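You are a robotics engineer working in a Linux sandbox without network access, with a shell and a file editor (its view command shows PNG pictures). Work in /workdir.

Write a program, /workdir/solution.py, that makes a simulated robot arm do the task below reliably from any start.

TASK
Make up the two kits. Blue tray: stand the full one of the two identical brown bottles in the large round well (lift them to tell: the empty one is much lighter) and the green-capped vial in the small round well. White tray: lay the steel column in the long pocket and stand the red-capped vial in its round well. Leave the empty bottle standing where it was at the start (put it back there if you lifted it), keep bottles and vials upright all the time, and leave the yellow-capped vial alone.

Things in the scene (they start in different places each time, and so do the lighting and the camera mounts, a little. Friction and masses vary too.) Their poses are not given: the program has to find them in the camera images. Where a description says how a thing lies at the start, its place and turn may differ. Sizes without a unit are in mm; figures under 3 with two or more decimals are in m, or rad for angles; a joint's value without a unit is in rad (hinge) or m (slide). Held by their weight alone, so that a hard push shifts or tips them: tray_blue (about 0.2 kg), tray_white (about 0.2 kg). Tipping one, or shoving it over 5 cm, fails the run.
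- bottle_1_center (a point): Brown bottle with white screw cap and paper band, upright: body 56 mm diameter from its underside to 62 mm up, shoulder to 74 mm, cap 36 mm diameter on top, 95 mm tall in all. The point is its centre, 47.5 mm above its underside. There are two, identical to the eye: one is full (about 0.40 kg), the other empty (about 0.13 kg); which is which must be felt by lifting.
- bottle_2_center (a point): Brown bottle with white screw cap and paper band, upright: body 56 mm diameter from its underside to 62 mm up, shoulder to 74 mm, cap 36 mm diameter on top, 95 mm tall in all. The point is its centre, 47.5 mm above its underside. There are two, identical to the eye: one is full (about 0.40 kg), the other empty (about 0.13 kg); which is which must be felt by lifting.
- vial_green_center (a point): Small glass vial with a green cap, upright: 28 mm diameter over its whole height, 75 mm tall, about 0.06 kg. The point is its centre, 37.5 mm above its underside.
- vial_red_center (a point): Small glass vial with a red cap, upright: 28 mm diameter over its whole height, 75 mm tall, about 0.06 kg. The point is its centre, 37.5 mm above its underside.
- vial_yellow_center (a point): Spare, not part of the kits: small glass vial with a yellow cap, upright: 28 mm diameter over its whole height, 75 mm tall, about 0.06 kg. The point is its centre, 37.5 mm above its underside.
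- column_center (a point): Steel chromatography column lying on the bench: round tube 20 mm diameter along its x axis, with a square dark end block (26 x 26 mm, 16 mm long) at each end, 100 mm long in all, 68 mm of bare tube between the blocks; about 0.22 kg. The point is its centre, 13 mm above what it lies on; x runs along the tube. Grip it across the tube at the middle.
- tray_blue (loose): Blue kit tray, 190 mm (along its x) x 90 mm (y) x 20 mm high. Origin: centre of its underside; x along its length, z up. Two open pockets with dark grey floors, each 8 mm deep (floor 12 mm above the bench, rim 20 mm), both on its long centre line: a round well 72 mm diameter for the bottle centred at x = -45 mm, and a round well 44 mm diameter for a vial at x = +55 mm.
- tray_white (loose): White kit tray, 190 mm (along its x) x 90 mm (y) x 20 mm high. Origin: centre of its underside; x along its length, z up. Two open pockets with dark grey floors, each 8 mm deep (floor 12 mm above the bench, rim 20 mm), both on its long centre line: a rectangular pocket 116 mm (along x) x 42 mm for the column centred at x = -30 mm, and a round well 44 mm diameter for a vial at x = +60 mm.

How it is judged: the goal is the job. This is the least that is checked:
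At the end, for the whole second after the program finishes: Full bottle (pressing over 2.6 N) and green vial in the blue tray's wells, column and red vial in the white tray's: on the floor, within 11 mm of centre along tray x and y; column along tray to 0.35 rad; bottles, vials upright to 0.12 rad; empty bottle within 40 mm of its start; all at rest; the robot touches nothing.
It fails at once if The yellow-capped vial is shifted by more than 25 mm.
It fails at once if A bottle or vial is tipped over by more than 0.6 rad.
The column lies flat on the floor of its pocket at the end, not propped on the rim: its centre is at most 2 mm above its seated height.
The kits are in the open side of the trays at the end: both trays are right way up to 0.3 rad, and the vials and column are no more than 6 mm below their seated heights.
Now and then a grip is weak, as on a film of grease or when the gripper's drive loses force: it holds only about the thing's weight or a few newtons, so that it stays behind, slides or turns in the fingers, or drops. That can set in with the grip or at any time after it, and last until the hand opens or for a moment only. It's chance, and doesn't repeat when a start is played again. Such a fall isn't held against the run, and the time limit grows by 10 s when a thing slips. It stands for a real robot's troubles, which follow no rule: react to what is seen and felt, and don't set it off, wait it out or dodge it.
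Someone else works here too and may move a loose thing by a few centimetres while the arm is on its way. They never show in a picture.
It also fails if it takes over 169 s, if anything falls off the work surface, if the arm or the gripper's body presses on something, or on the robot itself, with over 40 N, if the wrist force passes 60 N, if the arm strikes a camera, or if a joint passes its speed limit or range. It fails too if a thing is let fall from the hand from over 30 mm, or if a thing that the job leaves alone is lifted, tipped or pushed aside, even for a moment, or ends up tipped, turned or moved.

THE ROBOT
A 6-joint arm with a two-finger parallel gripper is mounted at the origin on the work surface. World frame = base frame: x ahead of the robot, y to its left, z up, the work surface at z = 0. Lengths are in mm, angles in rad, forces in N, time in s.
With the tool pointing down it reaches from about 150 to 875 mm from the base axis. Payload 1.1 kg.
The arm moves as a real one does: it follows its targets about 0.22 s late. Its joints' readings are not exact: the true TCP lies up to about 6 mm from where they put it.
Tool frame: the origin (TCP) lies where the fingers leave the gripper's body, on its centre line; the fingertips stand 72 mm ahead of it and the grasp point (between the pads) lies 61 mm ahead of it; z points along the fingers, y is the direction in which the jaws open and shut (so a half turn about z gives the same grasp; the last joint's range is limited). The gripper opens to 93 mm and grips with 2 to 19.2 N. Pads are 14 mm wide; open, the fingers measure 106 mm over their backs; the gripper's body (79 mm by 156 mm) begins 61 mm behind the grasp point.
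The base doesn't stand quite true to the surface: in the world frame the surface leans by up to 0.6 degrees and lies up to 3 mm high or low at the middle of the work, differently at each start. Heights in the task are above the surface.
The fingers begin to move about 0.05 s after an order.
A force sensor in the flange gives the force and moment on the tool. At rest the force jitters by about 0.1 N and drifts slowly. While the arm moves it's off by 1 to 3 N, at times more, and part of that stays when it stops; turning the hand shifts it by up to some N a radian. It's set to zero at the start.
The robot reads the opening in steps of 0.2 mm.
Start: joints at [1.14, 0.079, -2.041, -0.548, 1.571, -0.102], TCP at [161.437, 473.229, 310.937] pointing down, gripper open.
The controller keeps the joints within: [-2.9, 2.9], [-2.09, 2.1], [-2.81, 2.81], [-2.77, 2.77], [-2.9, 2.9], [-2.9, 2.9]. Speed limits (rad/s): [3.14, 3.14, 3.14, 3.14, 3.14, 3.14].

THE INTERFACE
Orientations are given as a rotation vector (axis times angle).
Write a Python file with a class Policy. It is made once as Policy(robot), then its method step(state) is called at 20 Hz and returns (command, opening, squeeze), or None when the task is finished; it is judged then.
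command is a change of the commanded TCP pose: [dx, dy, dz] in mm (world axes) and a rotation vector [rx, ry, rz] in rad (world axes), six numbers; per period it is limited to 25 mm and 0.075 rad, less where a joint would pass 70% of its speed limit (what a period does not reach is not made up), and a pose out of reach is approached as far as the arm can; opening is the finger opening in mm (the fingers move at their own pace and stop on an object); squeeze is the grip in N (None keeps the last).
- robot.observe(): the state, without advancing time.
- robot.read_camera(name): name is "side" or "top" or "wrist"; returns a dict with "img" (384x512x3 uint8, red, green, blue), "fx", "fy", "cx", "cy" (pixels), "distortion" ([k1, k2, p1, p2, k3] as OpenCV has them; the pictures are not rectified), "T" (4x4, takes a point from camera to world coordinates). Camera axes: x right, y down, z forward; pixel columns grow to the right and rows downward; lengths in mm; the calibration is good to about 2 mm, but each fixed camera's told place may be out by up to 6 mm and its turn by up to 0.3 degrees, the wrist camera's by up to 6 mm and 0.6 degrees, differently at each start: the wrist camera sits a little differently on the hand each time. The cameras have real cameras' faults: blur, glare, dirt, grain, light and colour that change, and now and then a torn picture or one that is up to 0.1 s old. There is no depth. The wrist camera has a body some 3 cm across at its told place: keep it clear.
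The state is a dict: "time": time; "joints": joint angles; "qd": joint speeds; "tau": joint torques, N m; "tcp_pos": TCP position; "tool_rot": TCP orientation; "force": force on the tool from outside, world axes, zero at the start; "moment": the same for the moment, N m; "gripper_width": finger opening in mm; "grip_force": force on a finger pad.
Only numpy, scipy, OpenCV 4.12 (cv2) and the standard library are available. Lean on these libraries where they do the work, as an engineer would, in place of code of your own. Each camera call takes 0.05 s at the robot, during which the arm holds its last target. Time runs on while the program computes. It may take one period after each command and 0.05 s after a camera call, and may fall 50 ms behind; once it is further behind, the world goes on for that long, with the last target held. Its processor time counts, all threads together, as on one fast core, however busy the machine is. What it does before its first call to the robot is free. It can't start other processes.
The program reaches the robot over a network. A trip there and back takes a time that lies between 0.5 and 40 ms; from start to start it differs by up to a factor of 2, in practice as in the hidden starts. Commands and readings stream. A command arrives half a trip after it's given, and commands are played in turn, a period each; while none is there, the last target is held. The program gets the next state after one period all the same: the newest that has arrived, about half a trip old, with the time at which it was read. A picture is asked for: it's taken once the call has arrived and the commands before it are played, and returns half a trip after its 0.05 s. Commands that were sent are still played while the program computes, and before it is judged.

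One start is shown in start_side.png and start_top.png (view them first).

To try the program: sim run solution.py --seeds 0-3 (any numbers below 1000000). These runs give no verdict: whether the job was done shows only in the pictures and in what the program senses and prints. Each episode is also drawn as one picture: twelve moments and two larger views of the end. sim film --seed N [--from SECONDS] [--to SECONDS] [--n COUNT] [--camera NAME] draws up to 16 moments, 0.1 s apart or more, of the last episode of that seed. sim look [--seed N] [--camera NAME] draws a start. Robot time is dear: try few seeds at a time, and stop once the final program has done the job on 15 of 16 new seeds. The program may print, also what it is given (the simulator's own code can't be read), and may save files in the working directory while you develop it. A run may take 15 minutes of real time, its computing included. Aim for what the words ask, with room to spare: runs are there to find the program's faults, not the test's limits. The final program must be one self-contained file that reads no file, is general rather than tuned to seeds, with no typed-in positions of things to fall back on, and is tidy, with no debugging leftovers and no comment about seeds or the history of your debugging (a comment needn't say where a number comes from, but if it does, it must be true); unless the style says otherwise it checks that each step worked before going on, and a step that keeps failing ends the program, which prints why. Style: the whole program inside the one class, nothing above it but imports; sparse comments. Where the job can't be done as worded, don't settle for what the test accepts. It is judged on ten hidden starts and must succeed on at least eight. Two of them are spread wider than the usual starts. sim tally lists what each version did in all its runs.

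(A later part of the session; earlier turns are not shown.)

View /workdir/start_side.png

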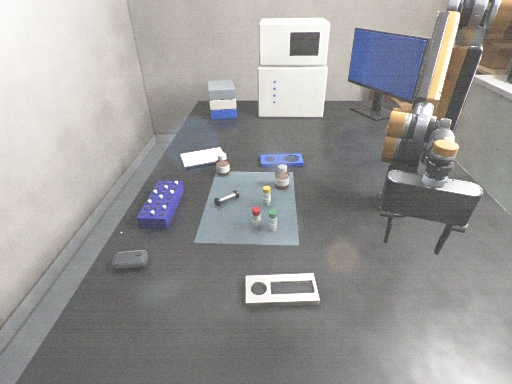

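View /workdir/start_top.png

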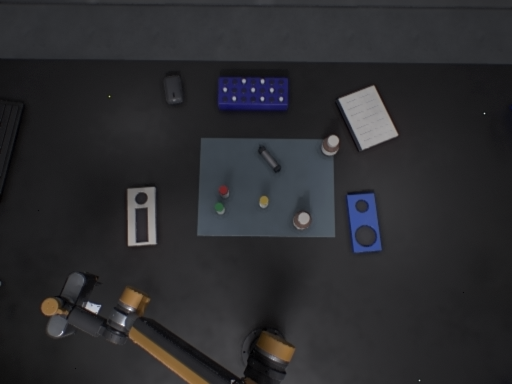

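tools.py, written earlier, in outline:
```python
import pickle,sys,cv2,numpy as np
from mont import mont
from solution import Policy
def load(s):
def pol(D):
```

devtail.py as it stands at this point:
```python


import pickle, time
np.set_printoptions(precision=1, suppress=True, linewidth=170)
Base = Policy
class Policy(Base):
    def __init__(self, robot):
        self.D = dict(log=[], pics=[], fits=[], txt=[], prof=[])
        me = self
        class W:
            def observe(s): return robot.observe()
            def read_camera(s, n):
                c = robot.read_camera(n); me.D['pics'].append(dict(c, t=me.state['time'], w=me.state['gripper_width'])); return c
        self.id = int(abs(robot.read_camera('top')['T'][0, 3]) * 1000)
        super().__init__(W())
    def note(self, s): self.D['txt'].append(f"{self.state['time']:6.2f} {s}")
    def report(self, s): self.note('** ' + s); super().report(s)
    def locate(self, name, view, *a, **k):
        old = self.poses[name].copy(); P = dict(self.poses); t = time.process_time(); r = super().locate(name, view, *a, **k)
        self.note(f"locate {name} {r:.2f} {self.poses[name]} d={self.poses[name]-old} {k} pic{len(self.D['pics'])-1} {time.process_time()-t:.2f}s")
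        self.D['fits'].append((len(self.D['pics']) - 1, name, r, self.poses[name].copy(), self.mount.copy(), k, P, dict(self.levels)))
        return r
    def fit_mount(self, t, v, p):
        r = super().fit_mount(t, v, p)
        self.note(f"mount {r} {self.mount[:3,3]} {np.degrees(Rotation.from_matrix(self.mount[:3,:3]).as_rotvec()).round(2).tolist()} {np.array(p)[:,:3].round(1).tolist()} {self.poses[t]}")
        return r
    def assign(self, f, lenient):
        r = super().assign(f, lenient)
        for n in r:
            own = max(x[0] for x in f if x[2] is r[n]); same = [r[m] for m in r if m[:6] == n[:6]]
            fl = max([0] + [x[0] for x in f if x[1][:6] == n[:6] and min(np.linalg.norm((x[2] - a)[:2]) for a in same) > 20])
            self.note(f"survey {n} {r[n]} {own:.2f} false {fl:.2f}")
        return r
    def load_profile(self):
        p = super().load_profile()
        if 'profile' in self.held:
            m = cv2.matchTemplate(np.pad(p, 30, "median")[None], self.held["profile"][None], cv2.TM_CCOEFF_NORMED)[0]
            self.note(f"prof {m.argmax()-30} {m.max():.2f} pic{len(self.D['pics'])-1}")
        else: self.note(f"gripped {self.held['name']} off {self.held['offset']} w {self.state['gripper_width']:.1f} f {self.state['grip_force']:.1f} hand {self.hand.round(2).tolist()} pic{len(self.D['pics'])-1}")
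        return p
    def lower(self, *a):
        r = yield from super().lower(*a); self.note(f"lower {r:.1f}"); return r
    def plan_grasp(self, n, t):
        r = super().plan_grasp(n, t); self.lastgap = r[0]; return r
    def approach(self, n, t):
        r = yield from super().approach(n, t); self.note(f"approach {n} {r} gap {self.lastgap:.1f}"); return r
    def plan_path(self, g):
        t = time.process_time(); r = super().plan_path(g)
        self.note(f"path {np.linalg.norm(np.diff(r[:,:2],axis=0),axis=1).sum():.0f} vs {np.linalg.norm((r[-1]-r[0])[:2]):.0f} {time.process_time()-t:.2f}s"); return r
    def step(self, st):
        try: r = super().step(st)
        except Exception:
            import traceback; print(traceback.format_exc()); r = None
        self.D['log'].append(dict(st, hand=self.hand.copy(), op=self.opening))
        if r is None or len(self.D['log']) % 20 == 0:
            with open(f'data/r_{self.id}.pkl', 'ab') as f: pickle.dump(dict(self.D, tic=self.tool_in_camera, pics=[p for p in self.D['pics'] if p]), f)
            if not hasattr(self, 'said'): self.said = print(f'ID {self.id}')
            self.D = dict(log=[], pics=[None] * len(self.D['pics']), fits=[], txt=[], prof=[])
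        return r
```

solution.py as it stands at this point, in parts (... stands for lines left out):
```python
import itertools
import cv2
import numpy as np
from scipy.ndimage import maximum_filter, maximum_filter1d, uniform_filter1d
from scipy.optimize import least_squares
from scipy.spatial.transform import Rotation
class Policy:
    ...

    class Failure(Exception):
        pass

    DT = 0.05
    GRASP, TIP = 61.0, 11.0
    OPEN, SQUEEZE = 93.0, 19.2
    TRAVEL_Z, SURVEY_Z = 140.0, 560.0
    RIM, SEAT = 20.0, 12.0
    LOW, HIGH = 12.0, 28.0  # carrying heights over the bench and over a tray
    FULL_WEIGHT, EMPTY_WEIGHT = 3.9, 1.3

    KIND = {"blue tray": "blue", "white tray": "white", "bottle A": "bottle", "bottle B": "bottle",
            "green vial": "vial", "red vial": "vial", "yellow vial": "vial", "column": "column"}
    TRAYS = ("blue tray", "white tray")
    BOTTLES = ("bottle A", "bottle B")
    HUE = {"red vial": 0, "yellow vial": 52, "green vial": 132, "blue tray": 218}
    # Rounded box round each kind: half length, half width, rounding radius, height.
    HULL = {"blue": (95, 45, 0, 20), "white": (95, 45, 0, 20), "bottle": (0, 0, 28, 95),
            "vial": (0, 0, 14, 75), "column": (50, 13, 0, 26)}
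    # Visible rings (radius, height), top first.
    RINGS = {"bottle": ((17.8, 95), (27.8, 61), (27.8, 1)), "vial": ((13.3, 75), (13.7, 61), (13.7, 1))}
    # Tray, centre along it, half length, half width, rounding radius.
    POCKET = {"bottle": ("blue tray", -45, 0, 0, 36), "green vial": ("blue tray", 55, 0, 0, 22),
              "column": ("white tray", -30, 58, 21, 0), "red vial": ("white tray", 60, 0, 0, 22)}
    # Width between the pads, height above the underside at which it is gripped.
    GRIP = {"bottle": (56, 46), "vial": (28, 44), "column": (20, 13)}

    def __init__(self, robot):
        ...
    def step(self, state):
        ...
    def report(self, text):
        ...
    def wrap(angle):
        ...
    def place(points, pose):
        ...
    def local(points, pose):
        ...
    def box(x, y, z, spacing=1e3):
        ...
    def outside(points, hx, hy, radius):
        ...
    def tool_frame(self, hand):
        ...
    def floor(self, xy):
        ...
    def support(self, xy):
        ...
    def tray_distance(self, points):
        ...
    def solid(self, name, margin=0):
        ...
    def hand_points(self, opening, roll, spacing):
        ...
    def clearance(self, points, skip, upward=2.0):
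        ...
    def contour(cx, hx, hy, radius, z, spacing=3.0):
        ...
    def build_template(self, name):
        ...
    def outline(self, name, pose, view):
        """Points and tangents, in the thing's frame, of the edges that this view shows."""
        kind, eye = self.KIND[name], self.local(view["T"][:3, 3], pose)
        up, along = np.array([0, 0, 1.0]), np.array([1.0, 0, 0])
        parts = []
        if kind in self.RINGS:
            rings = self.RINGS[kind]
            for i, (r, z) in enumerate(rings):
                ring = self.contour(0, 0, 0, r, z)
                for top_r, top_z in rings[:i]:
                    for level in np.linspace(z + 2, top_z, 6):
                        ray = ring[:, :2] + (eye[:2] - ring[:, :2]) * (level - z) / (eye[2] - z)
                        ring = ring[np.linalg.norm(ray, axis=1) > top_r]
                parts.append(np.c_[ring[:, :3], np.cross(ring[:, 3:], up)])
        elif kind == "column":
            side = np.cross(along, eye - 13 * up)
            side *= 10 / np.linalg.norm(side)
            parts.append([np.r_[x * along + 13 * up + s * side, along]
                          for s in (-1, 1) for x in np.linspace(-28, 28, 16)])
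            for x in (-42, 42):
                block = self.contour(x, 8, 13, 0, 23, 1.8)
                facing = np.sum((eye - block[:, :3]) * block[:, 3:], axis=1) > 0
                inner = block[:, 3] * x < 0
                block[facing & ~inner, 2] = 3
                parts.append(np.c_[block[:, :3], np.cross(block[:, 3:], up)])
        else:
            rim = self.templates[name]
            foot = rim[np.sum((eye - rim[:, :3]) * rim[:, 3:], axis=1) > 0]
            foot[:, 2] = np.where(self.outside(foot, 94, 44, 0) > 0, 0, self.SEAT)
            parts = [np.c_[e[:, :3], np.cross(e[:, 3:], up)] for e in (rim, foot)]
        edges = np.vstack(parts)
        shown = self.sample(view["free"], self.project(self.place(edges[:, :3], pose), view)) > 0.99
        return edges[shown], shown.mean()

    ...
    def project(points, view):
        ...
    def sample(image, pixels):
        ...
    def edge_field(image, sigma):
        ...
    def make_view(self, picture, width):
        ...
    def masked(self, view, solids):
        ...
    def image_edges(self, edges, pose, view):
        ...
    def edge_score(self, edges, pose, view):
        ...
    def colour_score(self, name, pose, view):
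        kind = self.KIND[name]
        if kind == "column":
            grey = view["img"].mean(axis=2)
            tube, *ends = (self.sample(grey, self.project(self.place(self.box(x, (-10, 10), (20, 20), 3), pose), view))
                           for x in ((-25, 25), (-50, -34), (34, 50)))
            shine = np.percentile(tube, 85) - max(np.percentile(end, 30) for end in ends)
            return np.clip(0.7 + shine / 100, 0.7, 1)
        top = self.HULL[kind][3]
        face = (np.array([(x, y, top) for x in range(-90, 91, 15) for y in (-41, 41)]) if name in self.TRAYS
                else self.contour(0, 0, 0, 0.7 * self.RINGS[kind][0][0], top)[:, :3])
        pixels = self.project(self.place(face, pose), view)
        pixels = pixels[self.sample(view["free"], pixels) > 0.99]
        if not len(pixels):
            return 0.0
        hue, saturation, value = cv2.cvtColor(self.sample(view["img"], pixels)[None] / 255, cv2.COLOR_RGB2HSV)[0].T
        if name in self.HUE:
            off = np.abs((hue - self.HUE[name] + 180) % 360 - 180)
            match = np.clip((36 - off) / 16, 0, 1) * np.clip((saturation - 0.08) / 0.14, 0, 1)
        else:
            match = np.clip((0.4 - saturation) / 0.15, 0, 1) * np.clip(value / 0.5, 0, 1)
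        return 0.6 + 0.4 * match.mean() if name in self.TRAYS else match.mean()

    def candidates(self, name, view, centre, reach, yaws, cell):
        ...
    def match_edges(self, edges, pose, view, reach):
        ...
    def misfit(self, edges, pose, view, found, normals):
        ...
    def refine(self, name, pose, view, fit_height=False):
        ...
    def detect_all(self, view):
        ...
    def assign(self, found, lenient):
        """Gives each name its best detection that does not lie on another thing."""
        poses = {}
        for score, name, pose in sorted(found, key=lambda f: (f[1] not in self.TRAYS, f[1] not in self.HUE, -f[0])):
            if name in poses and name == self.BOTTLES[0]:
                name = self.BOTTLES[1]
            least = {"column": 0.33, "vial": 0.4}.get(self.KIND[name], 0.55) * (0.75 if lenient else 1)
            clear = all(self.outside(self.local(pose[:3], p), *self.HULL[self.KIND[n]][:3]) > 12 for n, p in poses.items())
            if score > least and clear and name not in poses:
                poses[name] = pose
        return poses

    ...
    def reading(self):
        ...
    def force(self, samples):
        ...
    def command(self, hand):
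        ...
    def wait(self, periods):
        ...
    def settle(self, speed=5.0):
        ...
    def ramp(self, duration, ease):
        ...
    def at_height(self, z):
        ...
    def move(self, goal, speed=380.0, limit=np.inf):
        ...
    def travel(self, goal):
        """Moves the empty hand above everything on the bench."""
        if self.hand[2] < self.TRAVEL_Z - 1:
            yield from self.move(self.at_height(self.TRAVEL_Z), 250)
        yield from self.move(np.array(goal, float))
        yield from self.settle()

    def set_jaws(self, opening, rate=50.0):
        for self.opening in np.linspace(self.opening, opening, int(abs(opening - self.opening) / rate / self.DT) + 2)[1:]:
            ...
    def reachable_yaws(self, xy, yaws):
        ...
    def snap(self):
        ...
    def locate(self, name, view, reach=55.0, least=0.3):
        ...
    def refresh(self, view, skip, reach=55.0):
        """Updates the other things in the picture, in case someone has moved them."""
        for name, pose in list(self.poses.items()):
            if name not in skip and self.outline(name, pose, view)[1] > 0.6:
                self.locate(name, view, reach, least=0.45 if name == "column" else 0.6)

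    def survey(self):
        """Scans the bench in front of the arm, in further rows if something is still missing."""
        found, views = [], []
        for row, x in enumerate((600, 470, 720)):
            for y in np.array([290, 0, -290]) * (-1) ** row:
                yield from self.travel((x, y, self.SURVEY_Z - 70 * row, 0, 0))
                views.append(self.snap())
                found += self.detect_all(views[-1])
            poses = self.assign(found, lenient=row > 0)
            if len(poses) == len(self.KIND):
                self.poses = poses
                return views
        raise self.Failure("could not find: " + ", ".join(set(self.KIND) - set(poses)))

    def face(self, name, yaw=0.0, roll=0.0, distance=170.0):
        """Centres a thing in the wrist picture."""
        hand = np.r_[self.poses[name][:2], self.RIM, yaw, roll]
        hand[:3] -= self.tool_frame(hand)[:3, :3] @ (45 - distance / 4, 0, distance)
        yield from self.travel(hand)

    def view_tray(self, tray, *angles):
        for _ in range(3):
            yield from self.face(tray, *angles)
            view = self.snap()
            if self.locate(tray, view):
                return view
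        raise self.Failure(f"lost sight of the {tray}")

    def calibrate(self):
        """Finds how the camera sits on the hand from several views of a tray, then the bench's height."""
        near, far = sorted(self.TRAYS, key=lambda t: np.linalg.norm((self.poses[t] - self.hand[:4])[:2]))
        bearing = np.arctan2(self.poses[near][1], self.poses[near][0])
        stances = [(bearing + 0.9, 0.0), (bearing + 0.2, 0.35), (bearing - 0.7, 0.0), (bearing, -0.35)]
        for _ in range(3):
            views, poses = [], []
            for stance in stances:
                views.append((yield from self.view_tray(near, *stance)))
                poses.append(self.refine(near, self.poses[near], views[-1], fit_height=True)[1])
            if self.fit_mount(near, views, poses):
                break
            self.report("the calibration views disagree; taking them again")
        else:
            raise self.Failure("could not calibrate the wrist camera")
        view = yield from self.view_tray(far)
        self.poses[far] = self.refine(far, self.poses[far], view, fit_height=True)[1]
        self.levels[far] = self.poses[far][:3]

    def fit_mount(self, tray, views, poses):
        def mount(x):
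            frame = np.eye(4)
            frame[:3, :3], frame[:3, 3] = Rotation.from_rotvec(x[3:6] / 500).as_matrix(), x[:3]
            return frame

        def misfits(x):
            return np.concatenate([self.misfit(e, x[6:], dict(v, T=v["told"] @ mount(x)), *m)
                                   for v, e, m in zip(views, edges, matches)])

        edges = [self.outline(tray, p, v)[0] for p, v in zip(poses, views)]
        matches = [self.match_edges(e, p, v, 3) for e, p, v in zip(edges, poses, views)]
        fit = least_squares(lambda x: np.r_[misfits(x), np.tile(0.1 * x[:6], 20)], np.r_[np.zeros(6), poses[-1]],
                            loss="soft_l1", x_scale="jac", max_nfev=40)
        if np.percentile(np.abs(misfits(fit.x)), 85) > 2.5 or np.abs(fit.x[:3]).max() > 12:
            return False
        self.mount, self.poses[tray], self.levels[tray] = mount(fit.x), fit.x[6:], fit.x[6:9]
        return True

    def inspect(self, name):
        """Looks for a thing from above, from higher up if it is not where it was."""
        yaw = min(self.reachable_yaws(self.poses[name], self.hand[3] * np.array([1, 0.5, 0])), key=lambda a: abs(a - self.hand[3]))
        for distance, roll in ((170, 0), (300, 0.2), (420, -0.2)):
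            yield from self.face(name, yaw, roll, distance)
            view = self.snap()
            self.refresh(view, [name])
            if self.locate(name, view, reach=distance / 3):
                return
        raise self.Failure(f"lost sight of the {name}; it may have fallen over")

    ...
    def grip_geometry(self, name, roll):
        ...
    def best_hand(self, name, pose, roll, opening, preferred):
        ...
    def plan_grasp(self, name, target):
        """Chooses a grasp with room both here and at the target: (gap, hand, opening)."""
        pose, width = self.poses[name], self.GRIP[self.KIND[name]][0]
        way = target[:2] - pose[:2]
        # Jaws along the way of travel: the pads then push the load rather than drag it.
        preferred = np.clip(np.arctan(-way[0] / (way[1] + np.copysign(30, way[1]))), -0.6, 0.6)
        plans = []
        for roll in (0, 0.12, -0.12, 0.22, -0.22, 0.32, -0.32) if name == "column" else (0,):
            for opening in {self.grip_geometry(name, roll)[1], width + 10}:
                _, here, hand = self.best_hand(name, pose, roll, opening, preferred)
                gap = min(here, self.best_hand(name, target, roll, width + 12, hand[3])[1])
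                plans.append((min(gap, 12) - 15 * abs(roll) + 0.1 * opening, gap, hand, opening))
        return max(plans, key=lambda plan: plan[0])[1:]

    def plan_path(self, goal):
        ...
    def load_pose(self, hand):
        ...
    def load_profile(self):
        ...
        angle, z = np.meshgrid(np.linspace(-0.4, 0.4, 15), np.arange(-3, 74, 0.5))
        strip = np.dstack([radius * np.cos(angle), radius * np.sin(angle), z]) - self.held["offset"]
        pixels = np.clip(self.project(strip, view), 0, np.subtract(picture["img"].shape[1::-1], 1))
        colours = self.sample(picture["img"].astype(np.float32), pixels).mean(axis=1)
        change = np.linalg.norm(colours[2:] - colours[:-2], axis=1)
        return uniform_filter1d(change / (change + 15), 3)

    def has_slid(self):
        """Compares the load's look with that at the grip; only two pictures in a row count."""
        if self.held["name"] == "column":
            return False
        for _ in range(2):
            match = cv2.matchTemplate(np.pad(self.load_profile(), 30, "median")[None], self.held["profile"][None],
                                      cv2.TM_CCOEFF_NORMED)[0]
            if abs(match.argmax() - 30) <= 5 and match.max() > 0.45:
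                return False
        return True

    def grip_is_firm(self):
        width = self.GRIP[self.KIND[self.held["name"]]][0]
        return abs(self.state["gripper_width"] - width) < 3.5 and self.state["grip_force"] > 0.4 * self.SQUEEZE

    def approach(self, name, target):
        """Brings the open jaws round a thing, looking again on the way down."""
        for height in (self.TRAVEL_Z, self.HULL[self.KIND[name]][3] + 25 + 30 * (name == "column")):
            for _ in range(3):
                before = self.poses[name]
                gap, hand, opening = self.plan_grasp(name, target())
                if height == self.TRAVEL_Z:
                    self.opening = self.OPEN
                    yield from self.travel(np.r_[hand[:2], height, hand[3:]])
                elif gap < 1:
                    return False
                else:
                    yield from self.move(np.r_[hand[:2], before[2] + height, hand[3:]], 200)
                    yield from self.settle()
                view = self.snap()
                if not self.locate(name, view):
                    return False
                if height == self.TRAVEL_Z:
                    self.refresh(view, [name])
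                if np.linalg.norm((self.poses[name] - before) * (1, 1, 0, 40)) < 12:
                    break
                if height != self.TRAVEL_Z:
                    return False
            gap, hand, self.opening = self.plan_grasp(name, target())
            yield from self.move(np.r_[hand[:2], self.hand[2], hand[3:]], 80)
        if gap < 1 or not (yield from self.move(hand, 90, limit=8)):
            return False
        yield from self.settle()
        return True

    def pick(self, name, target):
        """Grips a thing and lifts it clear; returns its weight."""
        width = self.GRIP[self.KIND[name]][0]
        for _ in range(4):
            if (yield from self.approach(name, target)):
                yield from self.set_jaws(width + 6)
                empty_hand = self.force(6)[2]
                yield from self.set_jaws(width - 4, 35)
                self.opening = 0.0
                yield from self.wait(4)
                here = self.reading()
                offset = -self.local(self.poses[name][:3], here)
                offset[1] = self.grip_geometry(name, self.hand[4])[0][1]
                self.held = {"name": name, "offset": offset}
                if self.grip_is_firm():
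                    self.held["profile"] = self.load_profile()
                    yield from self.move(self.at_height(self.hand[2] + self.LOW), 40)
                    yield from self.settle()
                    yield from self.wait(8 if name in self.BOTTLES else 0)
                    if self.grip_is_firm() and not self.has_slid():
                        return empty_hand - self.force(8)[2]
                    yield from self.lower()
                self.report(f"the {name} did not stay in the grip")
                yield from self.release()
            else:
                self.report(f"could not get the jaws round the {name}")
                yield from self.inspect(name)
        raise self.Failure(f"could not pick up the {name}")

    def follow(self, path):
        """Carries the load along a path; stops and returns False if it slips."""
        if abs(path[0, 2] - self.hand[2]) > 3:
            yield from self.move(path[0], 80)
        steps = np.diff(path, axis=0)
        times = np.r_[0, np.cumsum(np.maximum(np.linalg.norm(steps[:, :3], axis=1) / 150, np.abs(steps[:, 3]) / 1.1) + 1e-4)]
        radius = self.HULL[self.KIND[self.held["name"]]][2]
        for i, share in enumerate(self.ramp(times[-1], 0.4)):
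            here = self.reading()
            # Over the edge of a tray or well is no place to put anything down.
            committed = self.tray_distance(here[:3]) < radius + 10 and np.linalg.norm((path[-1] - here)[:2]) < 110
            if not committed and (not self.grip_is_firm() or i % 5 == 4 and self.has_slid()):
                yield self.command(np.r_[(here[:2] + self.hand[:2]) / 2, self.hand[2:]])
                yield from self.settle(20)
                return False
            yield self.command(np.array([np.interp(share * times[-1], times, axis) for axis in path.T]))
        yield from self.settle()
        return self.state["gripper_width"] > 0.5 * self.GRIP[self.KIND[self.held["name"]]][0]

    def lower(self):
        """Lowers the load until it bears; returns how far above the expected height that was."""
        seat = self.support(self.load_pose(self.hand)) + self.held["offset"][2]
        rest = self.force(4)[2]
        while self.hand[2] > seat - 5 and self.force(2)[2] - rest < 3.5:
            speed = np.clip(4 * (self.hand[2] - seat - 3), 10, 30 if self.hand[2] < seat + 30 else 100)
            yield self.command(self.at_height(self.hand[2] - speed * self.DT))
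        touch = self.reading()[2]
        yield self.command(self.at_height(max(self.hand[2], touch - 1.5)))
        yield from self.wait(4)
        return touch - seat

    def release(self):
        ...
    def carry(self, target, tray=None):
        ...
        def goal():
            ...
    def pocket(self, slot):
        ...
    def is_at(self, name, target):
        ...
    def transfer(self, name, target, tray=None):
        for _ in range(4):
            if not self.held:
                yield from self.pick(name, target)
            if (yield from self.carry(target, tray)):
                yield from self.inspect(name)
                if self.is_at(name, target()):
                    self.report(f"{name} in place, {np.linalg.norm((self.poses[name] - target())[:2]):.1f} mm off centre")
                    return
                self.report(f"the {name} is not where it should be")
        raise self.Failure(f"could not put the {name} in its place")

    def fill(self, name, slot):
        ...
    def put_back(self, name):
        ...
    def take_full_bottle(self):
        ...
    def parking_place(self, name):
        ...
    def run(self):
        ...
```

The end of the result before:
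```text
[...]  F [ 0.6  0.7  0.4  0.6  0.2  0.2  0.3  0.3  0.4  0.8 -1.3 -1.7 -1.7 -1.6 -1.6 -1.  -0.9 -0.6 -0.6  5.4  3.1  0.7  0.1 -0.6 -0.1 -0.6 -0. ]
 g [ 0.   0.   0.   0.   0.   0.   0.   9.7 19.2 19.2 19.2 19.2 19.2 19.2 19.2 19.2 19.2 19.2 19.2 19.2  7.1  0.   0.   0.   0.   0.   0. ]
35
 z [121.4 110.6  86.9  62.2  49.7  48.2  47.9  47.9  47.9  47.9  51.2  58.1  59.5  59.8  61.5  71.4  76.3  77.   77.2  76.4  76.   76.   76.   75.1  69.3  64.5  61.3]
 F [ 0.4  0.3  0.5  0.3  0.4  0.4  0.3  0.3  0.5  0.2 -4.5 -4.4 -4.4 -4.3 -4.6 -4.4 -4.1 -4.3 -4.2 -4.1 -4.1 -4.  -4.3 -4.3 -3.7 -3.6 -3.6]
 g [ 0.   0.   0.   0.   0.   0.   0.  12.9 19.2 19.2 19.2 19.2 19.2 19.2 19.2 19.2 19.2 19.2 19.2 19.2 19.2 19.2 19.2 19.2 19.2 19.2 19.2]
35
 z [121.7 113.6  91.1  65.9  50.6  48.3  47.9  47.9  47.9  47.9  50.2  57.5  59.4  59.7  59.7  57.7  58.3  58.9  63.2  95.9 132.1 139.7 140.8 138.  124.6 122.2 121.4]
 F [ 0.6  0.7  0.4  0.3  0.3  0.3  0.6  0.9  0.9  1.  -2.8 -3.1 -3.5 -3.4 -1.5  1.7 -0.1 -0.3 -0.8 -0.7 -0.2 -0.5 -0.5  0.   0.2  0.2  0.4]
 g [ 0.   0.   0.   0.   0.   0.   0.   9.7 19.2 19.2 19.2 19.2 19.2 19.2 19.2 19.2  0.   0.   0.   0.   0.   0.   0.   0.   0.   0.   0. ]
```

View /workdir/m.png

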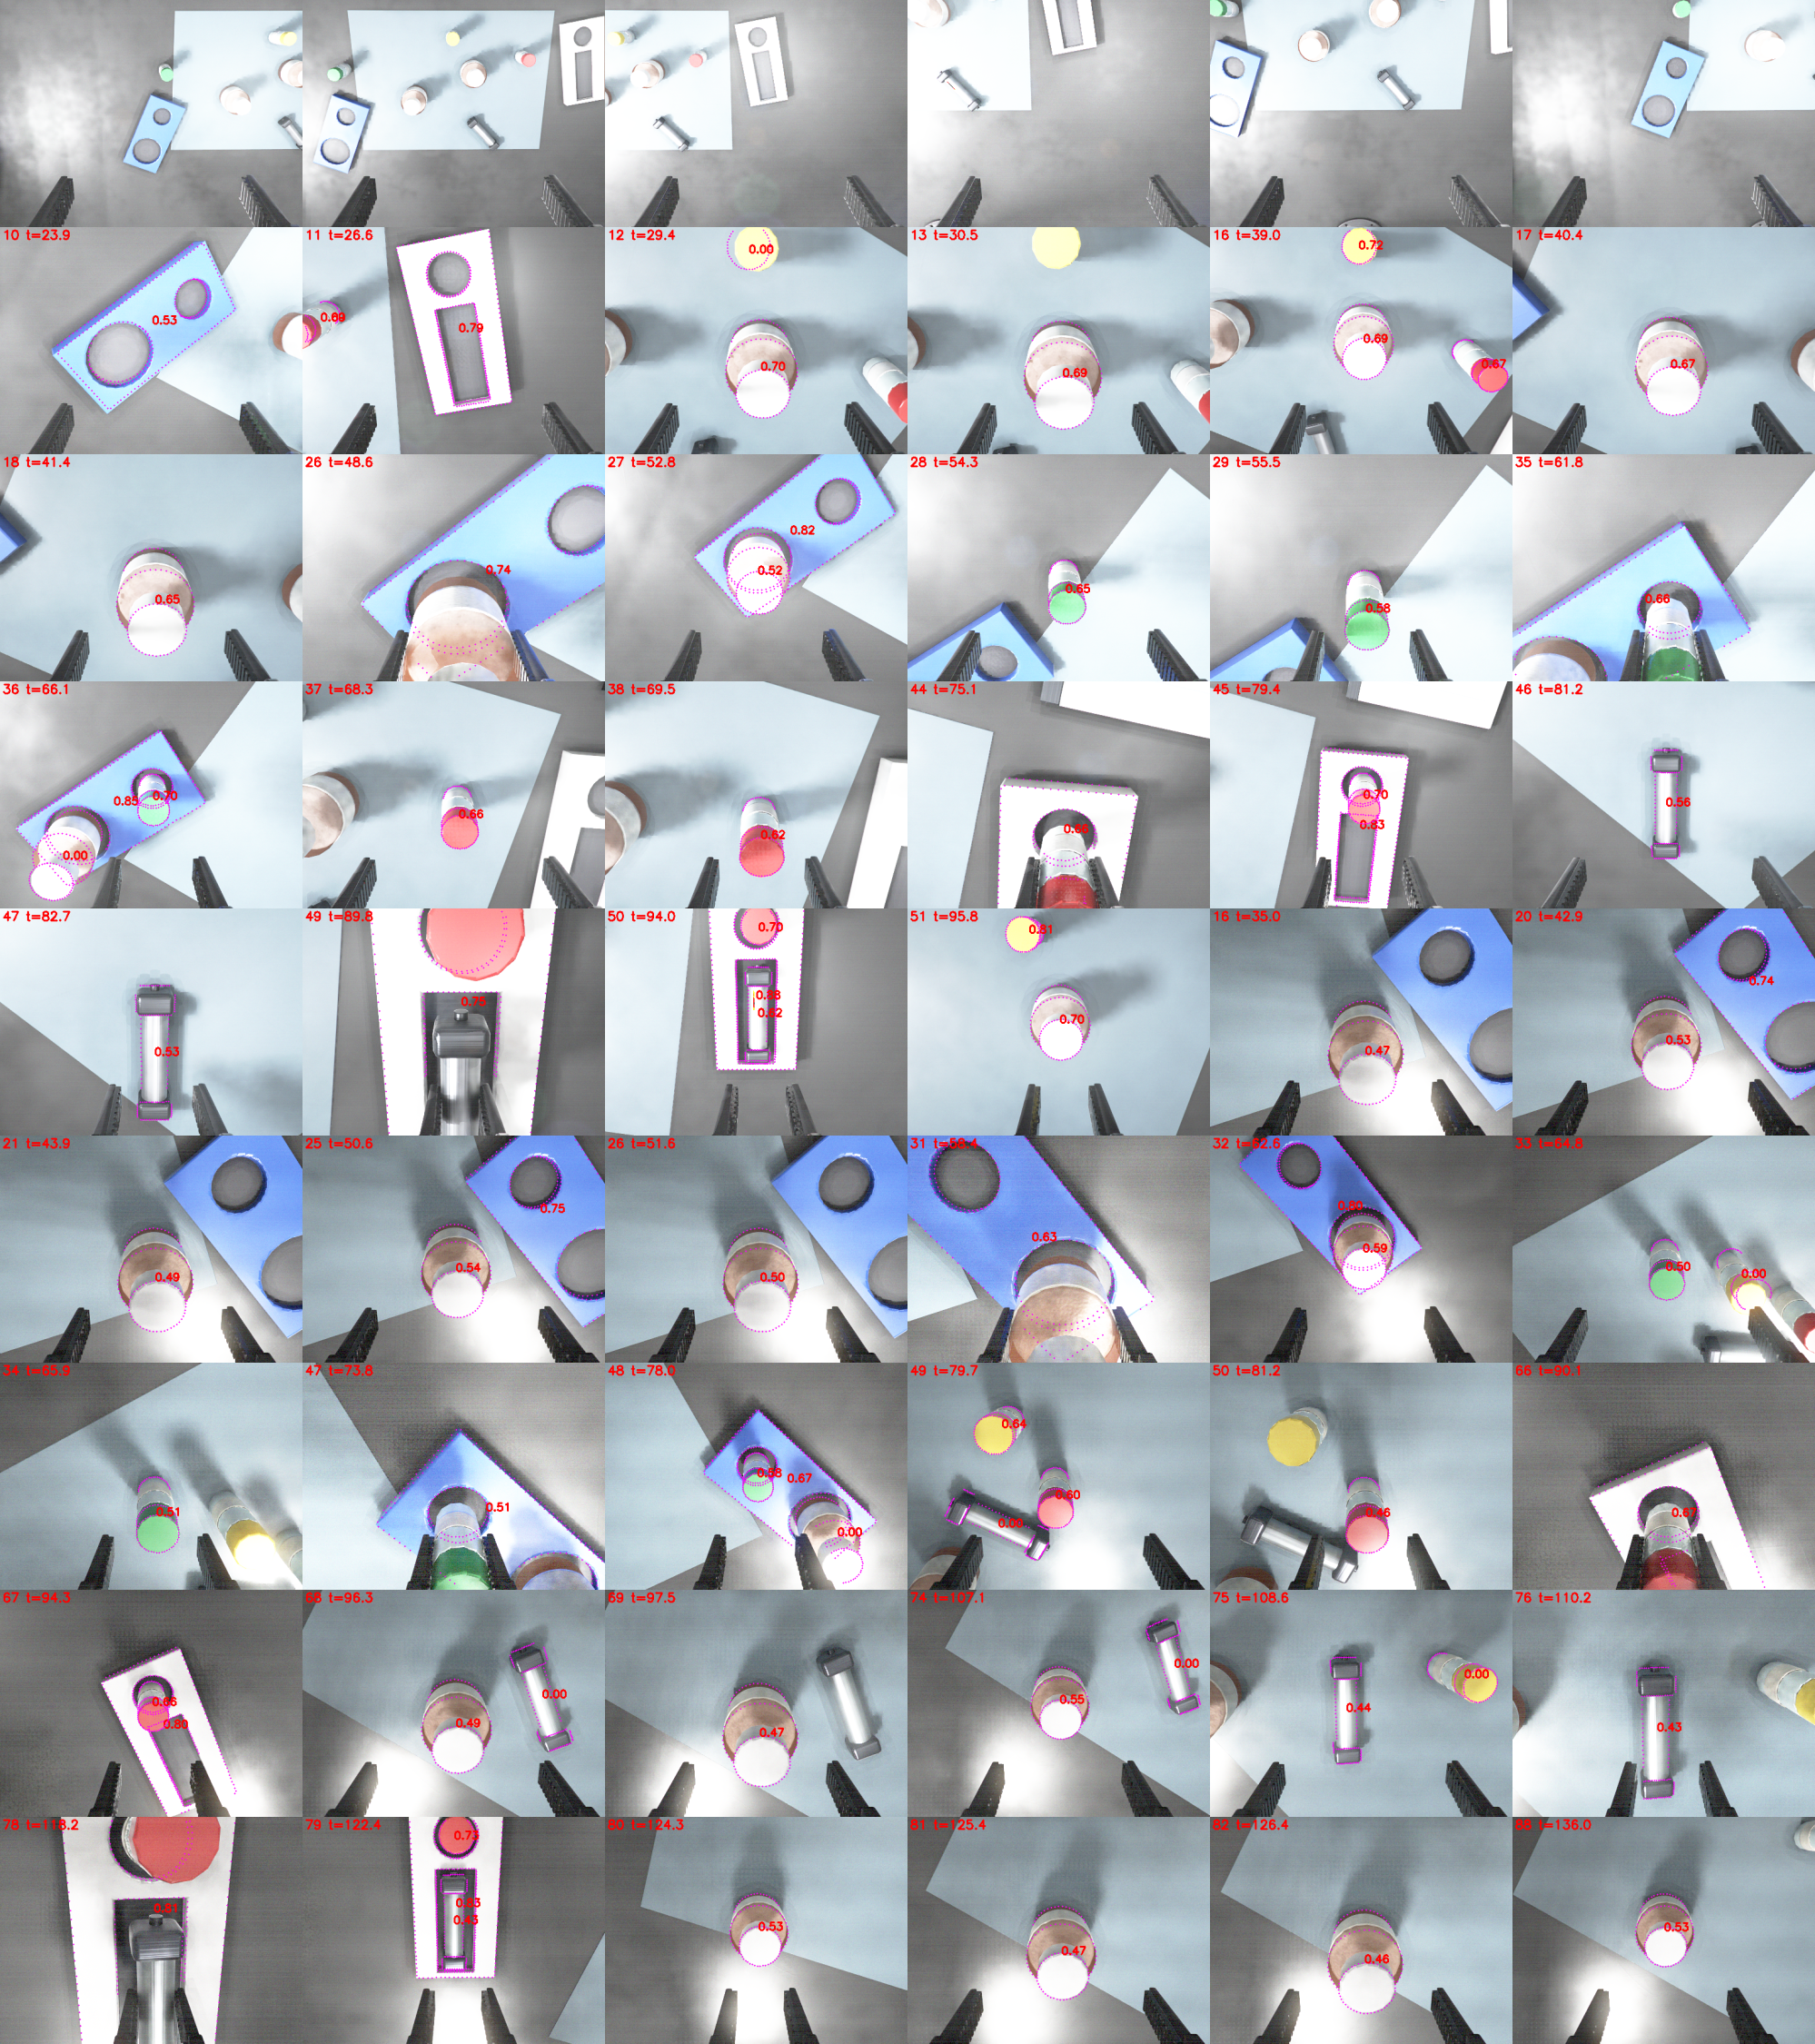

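```bash
cd /workdir; cat > tune.py <<'E'
from tools import *
from scipy.spatial.transform import Rotation
from scipy.optimize import least_squares
S={'bottle':[],'vial':[],'column':[]}
for s in (0,1,3,11,35):
    D=load(s);p=pol(D)
    for i,n,sc,pose,m,k,*_ in D['fits']:
        if p.KIND[n] in S and 'least' not in k and sc>0:
            p.mount=m; S[p.KIND[n]].append((pose,p.make_view(D['pics'][i],D['pics'][i]['w'])))
np.set_printoptions(precision=2,linewidth=250)
def sc(kind,rows):
    o=[]
    for pose,v in S[kind]:
        e=rows(p.local(v['T'][:3,3],pose))
        if not len(e): continue
        e=np.c_[e[:,:3],np.cross(e[:,3:],[0,0,1])]; px,n=p.image_edges(e,pose,v)
        o.append(np.mean(np.sum(p.sample(v['edges'],px)*np.c_[n[:,0]**2-n[:,1]**2,2*n[:,0]*n[:,1]],1)))
    return np.mean(o)
for kind,r in (('bottle',27.8),('vial',13.7)):
    def ring(z):
        c=p.contour(0,0,0,r,z); return lambda eye:c[c[:,3:5]@eye[:2]>.7*np.linalg.norm(eye[:2])]
    print(kind,[(z,round(float(sc(kind,ring(z))),2)) for z in range(-6,80,2)])
for sg in (1,-1):
    print('col x near' if sg>0 else 'col x far',[(x,round(float(sc('column',lambda eye:np.array([(x*sg*np.sign(eye[0]),y,23,1,0,0) for y in (-9,-8,-7,-6,6,7,8,9)],float))),2)) for x in range(28,60)])
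print('col y',[(float(y),round(float(sc('column',lambda eye:np.array([(a*x,b*y,18,0,1,0) for a in (1,-1) for b in (1,-1) for x in (39,41,43,45)],float))),2)) for y in np.arange(10,16,.5)])
# calibration with a leaning tray
for s in (0,1,3,11,35):
    D=load(s);p=pol(D);F=D['fits'][:4];n=F[0][1];p.poses={n:F[0][3]}
    V=[p.make_view(D['pics'][f[0]],93) for f in F];P=[p.refine(n,p.refine(n,f[3],v,True)[1],v,True)[1] for f,v in zip(F,V)]
    E=[p.outline(n,a,v)[0] for a,v in zip(P,V)];M=[p.match_edges(e,a,v,3) for e,a,v in zip(E,P,V)]
    def mount(x):
        f=np.eye(4);f[:3,:3]=Rotation.from_rotvec(x[3:6]/500).as_matrix();f[:3,3]=x[:3];return f
    for lean,arm in ((0,0),(1,0),(1,1)):
        def res(x):
            L=Rotation.from_rotvec(np.r_[x[10:12]*lean/500,0]);o=[]
            for v,e,m in zip(V,E,M):
                T=v['told']@mount(x)
                tcp=(v['told']@p.tool_in_camera)[:3,3]
                T[:3,3]+=arm*np.cross(x[12:15]/500,tcp-P[0][:3]-(0,0,250))
                o.append(p.misfit(L.apply(e[:,:3]),x[6:10],dict(v,T=T),*m))
            return np.concatenate(o)
        f=least_squares(lambda x:np.r_[res(x),np.tile(.1*np.r_[x[:6],x[10:]],20)],np.r_[np.zeros(6),P[-1],np.zeros(5)],loss='soft_l1',x_scale='jac')
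        # where a held bottle/vial appears across the jaws should be y=0
        p.mount=mount(f.x);ys=[]
        for t in D['txt']:
            if 'gripped' in t and 'vial' in t:
                c=D['pics'][int(t.split('pic')[-1])];v=p.make_view(c,60);tool=c['T']@p.tool_in_camera
                nm=' '.join(t.split()[2:4]);g=(tool@[0,0,61+44.8,1])[:3]
                r=max((p.refine(nm,np.r_[g+tool[:3,0]*dx+tool[:3,1]*dy,0],v,True) for dx in (-2,0,2) for dy in (-1.5,0,1.5)),key=lambda r:p.edge_score(p.outline(nm,r[1],v)[0],r[1],v))[1]
                ys.append(((r[:3]-g)@tool[:3,:3]).round(1).tolist())
        p.mount=np.eye(4)
        print(s,lean,arm,f.x[:6],f.x[8:9],f.x[10:],'rms %.2f'%res(f.x).std(),ys)
print(load(3)['log'][55]['joints'])
E
python3 tune.py
```

```text
bottle [(-6, 0.33), (-4, 0.42), (-2, 0.53), (0, 0.61), (2, 0.61), (4, 0.53), (6, 0.43), (8, 0.44), (10, 0.58), (12, 0.75), (14, 0.83), (16, 0.8), (18, 0.65), (20, 0.41), (22, 0.2), (24, 0.08), (26, 0.04), (28, 0.02), (30, 0.0), (32, 0.01), (34, 0.03), (36, 0.07), (38, 0.15), (40, 0.31), (42, 0.55), (44, 0.66), (46, 0.69), (48, 0.78), (50, 0.72), (52, 0.48), (54, 0.34), (56, 0.26), (58, 0.27), (60, 0.36), (62, 0.44), (64, 0.37), (66, 0.23), (68, 0.13), (70, 0.05), (72, 0.02), (74, 0.02), (76, 0.02), (78, 0.04)]
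vial [(-6, 0.3), (-4, 0.37), (-2, 0.48), (0, 0.64), (2, 0.71), (4, 0.64), (6, 0.53), (8, 0.46), (10, 0.46), (12, 0.51), (14, 0.53), (16, 0.44), (18, 0.28), (20, 0.18), (22, 0.13), (24, 0.11), (26, 0.13), (28, 0.27), (30, 0.42), (32, 0.35), (34, 0.34), (36, 0.33), (38, 0.16), (40, 0.02), (42, -0.05), (44, -0.06), (46, -0.07), (48, -0.05), (50, -0.01), (52, 0.14), (54, 0.41), (56, 0.7), (58, 0.78), (60, 0.49), (62, 0.18), (64, 0.05), (66, 0.03), (68, 0.03), (70, 0.05), (72, 0.16), (74, 0.47), (76, 0.74), (78, 0.7)]
col x near [(28, -0.53), (29, -0.49), (30, -0.34), (31, -0.29), (32, -0.28), (33, 0.07), (34, 0.64), (35, 0.61), (36, 0.67), (37, 0.48), (38, 0.22), (39, 0.14), (40, 0.12), (41, 0.11), (42, 0.05), (43, 0.1), (44, 0.18), (45, 0.45), (46, 0.61), (47, 0.6), (48, 0.42), (49, 0.46), (50, 0.24), (51, 0.26), (52, 0.33), (53, 0.33), (54, 0.02), (55, 0.22), (56, 0.29), (57, 0.19), (58, 0.19), (59, 0.26)]
col x far [(28, -0.46), (29, -0.3), (30, -0.24), (31, -0.15), (32, 0.01), (33, 0.17), (34, 0.18), (35, 0.41), (36, 0.5), (37, 0.54), (38, 0.68), (39, 0.61), (40, 0.42), (41, 0.4), (42, 0.31), (43, 0.21), (44, 0.23), (45, 0.26), (46, 0.22), (47, 0.32), (48, 0.49), (49, 0.62), (50, 0.75), (51, 0.56), (52, 0.31), (53, 0.24), (54, 0.26), (55, 0.24), (56, 0.27), (57, 0.35), (58, 0.38), (59, 0.26)]
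col y [(10.0, 0.17), (10.5, 0.35), (11.0, 0.45), (11.5, 0.44), (12.0, 0.47), (12.5, 0.6), (13.0, 0.63), (13.5, 0.58), (14.0, 0.43), (14.5, 0.26), (15.0, 0.16), (15.5, 0.12)]
0 0 0 [-2.24 -4.7   4.79 -0.54  4.07 -0.16] [5.38] [0. 0. 0. 0. 0.] rms 0.68 [[-3.3, 0.2, 7.8], [-0.2, -0.0, -1.5]]
0 1 0 [-1.62 -4.18  4.87  0.27  3.07  0.21] [5.39] [3.81 0.55 0.   0.   0.  ] rms 0.67 [[-0.5, 0.3, -0.8], [-0.4, 0.2, -1.7]]
0 1 1 [-0.77 -4.6   4.98 -0.39  1.79  1.15] [5.32] [ 3.17  0.28  4.22 -0.65 -2.57] rms 0.63 [[0.1, 0.3, -2.2], [-1.0, 0.5, 0.7]]
1 0 0 [ 3.94 -2.34  3.84  1.99  2.13 -0.5 ] [1.83] [0. 0. 0. 0. 0.] rms 0.74 [[-0.9, -0.3, -0.5], [-0.3, -0.2, -0.8]]
1 1 0 [ 4.66 -2.32  3.84  2.05  1.01 -0.89] [1.82] [ 1.56 -1.11  0.    0.    0.  ] rms 0.73 [[-0.4, 0.2, -1.1], [0.2, 0.1, -2.1]]
1 1 1 [ 4.96 -2.27  3.73  2.07  0.6  -0.78] [1.92] [ 1.23 -0.9   0.89  0.01 -1.24] rms 0.72 [[-0.4, 0.4, -1.2], [0.3, 0.2, -2.4]]
3 0 0 [-4.25 -3.4   6.34 -2.88  8.66  3.88] [-2.88] [0. 0. 0. 0. 0.] rms 0.79 [[-4.5, -2.0, 11.5], [-3.8, -2.3, 8.8]]
3 1 0 [-0.34 -0.27  6.88  2.11  2.67  0.71] [-2.98] [ 2.94 -9.92  0.    0.    0.  ] rms 0.72 [[-4.7, -0.0, 9.1], [-4.4, -0.1, 7.0]]
3 1 1 [-0.34  0.01  6.79  2.46  2.85 -1.3 ] [-2.87] [  2.93 -10.    -0.44  -1.12  -1.2 ] rms 0.71 [[-4.9, -0.1, 9.3], [-4.3, 0.2, 6.5]]
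11 0 0 [-2.19 -6.08 -0.13 -2.26 -0.25  0.4 ] [1.47] [0. 0. 0. 0. 0.] rms 0.96 [[0.2, -0.9, -0.8], [-0.5, -0.7, 0.2]]
11 1 0 [-1.64 -3.12  0.49  2.48 -1.08  0.01] [1.39] [-2.19 -7.07  0.    0.    0.  ] rms 0.92 [[-1.7, -1.0, 1.0], [0.2, -1.5, -4.2]]
11 1 1 [-1.39 -2.87  0.45  2.86 -1.49  0.75] [1.45] [-2.76 -7.08  1.79 -1.86 -2.2 ] rms 0.90 [[-0.6, -0.6, -1.9], [-1.2, -0.4, -1.5]]
35 0 0 [-3.64 -2.97 -1.71  0.44  6.54  2.1 ] [0.22] [0. 0. 0. 0. 0.] rms 0.80 [[0.9, -1.1, -3.1], [-1.1, -1.0, -1.0]]
35 1 0 [-0.93 -2.04 -1.55  1.9   2.43 -0.23] [0.18] [ 1.62 -5.29  0.    0.    0.  ] rms 0.78 [[-0.6, 0.1, 0.6], [-1.8, 0.7, -0.6]]
35 1 1 [-0.66 -1.8  -1.63  2.24  2.08 -0.41] [0.27] [ 1.31 -5.27  0.55 -0.44 -1.1 ] rms 0.78 [[0.2, 0.6, -2.4], [0.4, 0.0, -3.9]]
[ 0.34  0.44 -0.72  0.42  1.57  0.34]
```

```bash
cd /workdir; cat > ed.py <<'E'
s=open('solution.py').read()
def rep(a,b):
    global s
    assert s.count(a)==1,(s.count(a),a)
    s=s.replace(a,b)
def block(a,b,new):
    global s
    i=s.index(a); j=s.index(b,i) if b else len(s)
    s=s[:i]+new+s[j:]
def save(): open('solution.py','w').write(s)
E
python3 - <<'E'
from ed import *
rep('''{"bottle": ((17.8, 95), (27.8, 61), (27.8, 1)), "vial": ((13.3, 75), (13.7, 61), (13.7, 1))}''',
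'''{"bottle": ((17.8, 95), (27.8, 62), (27.8, 48), (27.8, 14), (27.8, 1)),
             "vial": ((13.3, 75), (13.7, 57.5), (13.7, 2))}''')
rep('''                inner = block[:, 3] * x < 0
                block[facing & ~inner, 2] = 3
''','''                block[facing, :3] += 3 * up - 2.3 * block[facing, 3:]
''')
rep('''        return 0.6 + 0.4 * match.mean() if name in self.TRAYS else match.mean()
''','''        if kind == "bottle":
            shoulder = self.place(self.contour(0, 0, 0, 24, 67)[:, :3], pose)
            red, green, _ = self.sample(view["img"], self.project(shoulder, view)).T
            return match.mean() * np.clip(0.7 + 0.75 * np.mean(red > 1.02 * green), 0, 1)
        return 0.6 + 0.4 * match.mean() if name in self.TRAYS else match.mean()
''')
rep('''{"column": 0.33, "vial": 0.4}.get(self.KIND[name], 0.55)''','''{"column": 0.33, "vial": 0.35, "bottle": 0.48}.get(self.KIND[name], 0.55)''')
block('''        for row, x in enumerate''','''                views.append(self.snap())''','''        for row, (x, z) in enumerate(((650, 530), (580, 430), (730, 400))):
            for side in np.array([1, 0, -1]) * (-1) ** row:
                yield from self.travel((x, 220 * side, z, 0, 0.15 * side))
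''')
rep("TRAVEL_Z, SURVEY_Z = 140.0, 560.0","TRAVEL_Z = 140.0")
block("    def fit_mount","    def inspect",'''    def fit_mount(self, tray, views, poses):
        """Solves for the camera's shift and turn (x[:6]), the tray's lean (x[6:8]) and its pose (x[8:])."""
        def mount(x):
            frame = np.eye(4)
            frame[:3, :3], frame[:3, 3] = Rotation.from_rotvec(x[3:6] / 700).as_matrix(), x[:3]
            return frame

        def misfits(x):
            lean = Rotation.from_rotvec(np.r_[x[6:8], 0] / 300)
            return np.concatenate([self.misfit(lean.apply(e[:, :3]), x[8:], dict(v, T=v["told"] @ mount(x)), *m)
                                   for v, e, m in zip(views, edges, matches)])

        edges = [self.outline(tray, p, v)[0] for p, v in zip(poses, views)]
        matches = [self.match_edges(e, p, v, 3) for e, p, v in zip(edges, poses, views)]
        fit = least_squares(lambda x: np.r_[misfits(x), np.tile(0.1 * x[:8], 20)], np.r_[np.zeros(8), poses[-1]],
                            loss="soft_l1", x_scale="jac", max_nfev=40)
        if np.percentile(np.abs(misfits(fit.x)), 85) > 2.0 or np.abs(fit.x[:6]).max() > 12:
            return False
        self.mount, self.poses[tray], self.levels[tray] = mount(fit.x), fit.x[8:], fit.x[8:11].copy()
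        return True

''')
rep("self.levels[far] = self.poses[far][:3]","self.levels[far] = self.poses[far][:3].copy()")
rep('''            if self.locate(tray, view):
                return view
''','''            if self.locate(tray, view, reach=70):
                score, pose = max((self.refine(tray, self.poses[tray] + (0, 0, dz, 0), view, fit_height=True)
                                   for dz in (-5, 5)), key=lambda fit: fit[0])
                if score > 0.5 - 0.1 * attempt:
                    return view, pose
''')
rep('''    def view_tray(self, tray, *angles):
        for _ in range(3):
            yield from self.face(tray, *angles)
''','''    def view_tray(self, tray, yaw=0.0, roll=0.0):
        """A close view of a tray, and its pose with the height taken from its size in the picture."""
        for attempt, lean in enumerate((0, 0.15, -0.15)):
            yield from self.face(tray, yaw, roll + lean)
''')
block("            views, poses = [], []","                break",'''            sights = []
            for stance in stances:
                sights.append((yield from self.view_tray(near, *stance)))
            if self.fit_mount(near, *zip(*sights)):
''')
rep('''        view = yield from self.view_tray(far)
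        self.poses[far] = self.refine(far, self.poses[far], view, fit_height=True)[1]
''','''        _, self.poses[far] = yield from self.view_tray(far)
''')
rep('''        yield from self.move(np.array(goal, float))
        yield from self.settle()
''','''        yield from self.move(np.array(goal, float))
        yield from self.settle()
        if np.linalg.norm((self.reading() - self.hand)[:3]) > 6:  # the controller cut the move short
            self.hand = self.reading()
''')
rep('least=0.45 if name == "column" else 0.6','least=0.42 if name == "column" else 0.5')
block("    def has_slid","    def grip_is_firm",'''    def slide(self):
        """How far a bottle or vial has sunk in the fingers; NaN if it no longer looks as it did."""
        if self.held["name"] == "column":
            return 0.0
        profile = self.load_profile()
        match = np.max([cv2.matchTemplate(np.pad(profile, 60, "median")[None], known[None], cv2.TM_CCOEFF_NORMED)[0]
                        for known in self.held["profiles"]], axis=0)
        match[56:65] += 0.1
        if match.max() < 0.5:
            return np.nan
        if match.argmax() == 60:
            self.held["profiles"][1:] = [profile]  # follows the changing light
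        return (60 - match.argmax()) / 2

    def has_slid(self):
        return not any(abs(self.slide()) < 3 for _ in range(2))

''')
rep('''self.held["profile"] = self.load_profile()''','''self.held["profiles"] = [self.load_profile()]''')
rep('''                    yield from self.move(self.at_height(self.hand[2] + self.LOW), 40)
                    yield from self.settle()
''','''                    # The force reading depends on the last direction of motion, so come to rest downwards again.
                    for rise in (self.LOW + 8, -10) if name in self.BOTTLES else (self.LOW,):
                        yield from self.move(self.at_height(self.hand[2] + rise), 50)
                        yield from self.settle(15)
                        if not self.grip_is_firm() or self.has_slid():
                            break
''')
rep('''                    yield from self.wait(8 if name in self.BOTTLES else 0)
                    if self.grip_is_firm() and not self.has_slid():
                        return empty_hand - self.force(8)[2]
''','''                    else:
                        yield from self.wait(8 if name in self.BOTTLES else 0)
                        if self.grip_is_firm() and not self.has_slid():
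                            return empty_hand - self.force(8)[2]
''')
block("    def follow","    def lower",'''    def follow(self, path):
        """Carries the load along a path; stops and returns False if it slips."""
        name = self.held["name"]
        radius = self.HULL[self.KIND[name]][2]
        if abs(path[0, 2] - self.hand[2]) > 3:
            yield from self.move(path[0], 80)
        steps = np.diff(path, axis=0)
        speeds = np.interp(self.tray_distance(path[1:, :3]) - radius, (10, 50), (70, 150))
        times = np.r_[0, np.cumsum(np.maximum(np.linalg.norm(steps[:, :3], axis=1) / speeds, np.abs(steps[:, 3])) + 1e-4)]
        for i, share in enumerate(self.ramp(times[-1], 0.4)):
            here, look = self.reading(), i % 4 == 3
            if self.tray_distance(here[:3]) > radius:
                slipped = not self.grip_is_firm() or look and self.has_slid()
            else:  # a load that has only sunk onto the tray's top is safer slid on to its well than let go
                slipped = self.hand_is_empty() or look and all(self.slide() > 13 for _ in range(2))
            if slipped:
                halt = (here + self.hand) / 2
                halt = halt if self.tray_distance(halt[:3]) > radius + 3 else here
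                yield self.command(np.r_[halt[:2], self.hand[2:]])
                yield from self.settle(20)
                return False
            yield self.command(np.array([np.interp(share * times[-1], times, axis) for axis in path.T]))
        yield from self.settle()
        return not self.hand_is_empty()

''')
rep('''    def approach(self''','''    def hand_is_empty(self):
        return self.state["gripper_width"] < 10

    def approach(self''')
rep('''        while self.hand[2] > seat - 5 and self.force(2)[2] - rest < 3.5:''','''        while self.hand[2] > seat - 6 and self.force(2)[2] - rest < 3.5 and not self.hand_is_empty():''')
block("    def is_at","    def fill",'''    def is_at(self, name, target, tolerance):
        error = self.local(self.poses[name][:3], target)
        askew = name == "column" and abs(np.sin(self.poses[name][3] - target[3])) > tolerance / 50
        return np.abs(error[:2]).max() < tolerance and not askew

    def transfer(self, name, target, tray=None):
        """Moves a thing until it is both felt to bear at the target and seen to be there."""
        for _ in range(5):
            if not self.held:
                yield from self.pick(name, target)
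            if (yield from self.carry(target, tray)):
                yield from self.inspect(name)
                if self.is_at(name, target(), 8):
                    self.report(f"{name} in place, {np.linalg.norm((self.poses[name] - target())[:2]):.1f} mm off centre")
                    return
                self.report(f"the {name} is not where it should be")
        raise self.Failure(f"could not put the {name} in its place")

''')
rep('''        return max(plans, key=lambda plan: plan[0])[1:]
''','''        _, gap, hand, opening = max(plans, key=lambda plan: plan[0])
        if self.tray_distance(pose[:3]) < 0:
            hand[2] = max(hand[2], self.floor(pose) + self.RIM + self.TIP)
        return gap, hand, opening
''')
rep("for _ in range(4):\n            if (yield from self.approach","for _ in range(6):\n            if (yield from self.approach")
save()
s=open('devtail.py').read()
a=s.index("        if 'profile' in"); b=s.index("        else: self.note(f\"gripped")
s=s[:a]+s[b:].replace("        else: self.note(f\"gripped","        if 'profiles' not in self.held: self.note(f\"gripped")
s=s.replace("    def lower(",'''    def slide(self):
        r = super().slide(); self.note(f"slide {r} pic{len(self.D['pics'])-1}"); return r
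    def lower(''')
open('devtail.py','w').write(s)
E
cat > replay.py <<'E'
from tools import *
rng=np.random.default_rng(0); ST={}
for s in sys.argv[1:]:
    D=load(s);p=pol(D);F=[]
    for c in D['pics'][1:4]: F+=p.detect_all(p.make_view(c,93))
    A=p.assign(F,False); o=[]
    for n in p.KIND:
        if n not in A: o.append('MISSING '+n); continue
        same=[A[m] for m in A if m[:6]==n[:6]]
        o.append(f"{n[:6]} {max(x[0] for x in F if x[2] is A[n]):.2f}/{max([0]+[x[0] for x in F if x[1][:6]==n[:6] and min(np.linalg.norm((x[2]-a)[:2]) for a in same)>20]):.2f}")
    print(s,' '.join(o))
    cal=[f[0] for f in D['fits'] if len(f[7])<2]
    for i,n,sc,pose,m,k,P,lv in D['fits']:
        if i in cal or sc==0 or k.get('least',0)>0.41: continue
        p.mount=m;p.levels=lv;v=p.make_view(D['pics'][i],D['pics'][i]['w'])
        for sh in (0,40):
            a=rng.uniform(0,7);p.poses=dict(P);p.poses[n]=pose+np.r_[np.cos(a),np.sin(a),0,rng.uniform(-.005,.005)]*sh
            r=p.locate(n,v,**k);d=p.poses[n]-pose
            ST.setdefault((p.KIND[n],sh),[]).append((r,np.linalg.norm(d[:2])))
            if np.linalg.norm(d[:2])>2.5 or r==0: print('   bad',n,'pic',i,sh,f'{r:.2f} was {sc:.2f}',d)
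for k,v in sorted(ST.items()): v=np.array(v);print(k,len(v),'score min %.2f med %.2f  dev med %.1f max %.1f'%(v[:,0].min(),np.median(v[:,0]),np.median(v[:,1]),v[:,1].max()))
E
python3 replay.py 0 1 3 11 35
```

```text
0 blue t 0.82/0.28 white  0.77/0.45 bottle 0.63/0.31 bottle 0.57/0.31 green  0.67/0.06 red vi 0.68/0.00 yellow 0.42/0.00 column 0.55/0.17
   bad bottle B pic 27 40 0.32 was 0.52 [4.6 4.  0.  0.2]
   bad column pic 47 40 0.00 was 0.53 [ 6.9 39.4  0.   0.2]
1 blue t 0.86/0.34 white  0.92/0.47 bottle 0.77/0.00 bottle 0.74/0.00 green  0.69/0.00 red vi 0.73/0.11 yellow 0.74/0.00 column 0.62/0.18
   bad column pic 73 40 0.00 was 0.45 [ 37.6 -13.5   0.   -0.1]
3 blue t 0.92/0.37 white  0.94/0.48 bottle 0.86/0.40 bottle 0.82/0.40 green  0.80/0.00 red vi 0.87/0.17 yellow 0.85/0.00 column 0.54/0.24
   bad column pic 42 40 0.00 was 0.63 [32.7 23.1  0.  -0. ]
11 blue t 0.89/0.35 white  0.92/0.26 bottle 0.74/0.26 bottle 0.71/0.26 green  0.71/0.00 red vi 0.74/0.25 yellow 0.75/0.00 column 0.53/0.20
   bad column pic 69 40 0.31 was 0.52 [-6.2 -1.6 -0.1  0. ]
35 blue t 0.77/0.32 white  0.85/0.42 bottle 0.62/0.35 bottle 0.58/0.35 green  0.65/0.01 red vi 0.69/0.20 yellow 0.70/0.00 column 0.50/0.19
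   bad column pic 75 40 0.00 was 0.44 [31.5 24.6  0.  -0.2]
   bad column pic 76 40 0.00 was 0.43 [-11.1  38.4   0.    0.1]
   bad column pic 79 40 0.00 was 0.43 [33.  22.6  0.   0.1]
('blue', 0) 10 score min 0.51 med 0.77  dev med 0.0 max 0.1
('blue', 40) 10 score min 0.45 med 0.77  dev med 0.0 max 0.6
('bottle', 0) 41 score min 0.53 med 0.63  dev med 0.1 max 0.7
('bottle', 40) 41 score min 0.32 med 0.63  dev med 0.1 max 6.0
('column', 0) 15 score min 0.52 med 0.63  dev med 0.2 max 1.1
('column', 40) 15 score min 0.00 med 0.49  dev med 1.1 max 40.0
('vial', 0) 32 score min 0.53 med 0.74  dev med 0.1 max 0.3
('vial', 40) 32 score min 0.54 med 0.75  dev med 0.1 max 0.4
('white', 0) 10 score min 0.64 med 0.76  dev med 0.0 max 0.0
('white', 40) 10 score min 0.47 med 0.67  dev med 0.1 max 1.6
```

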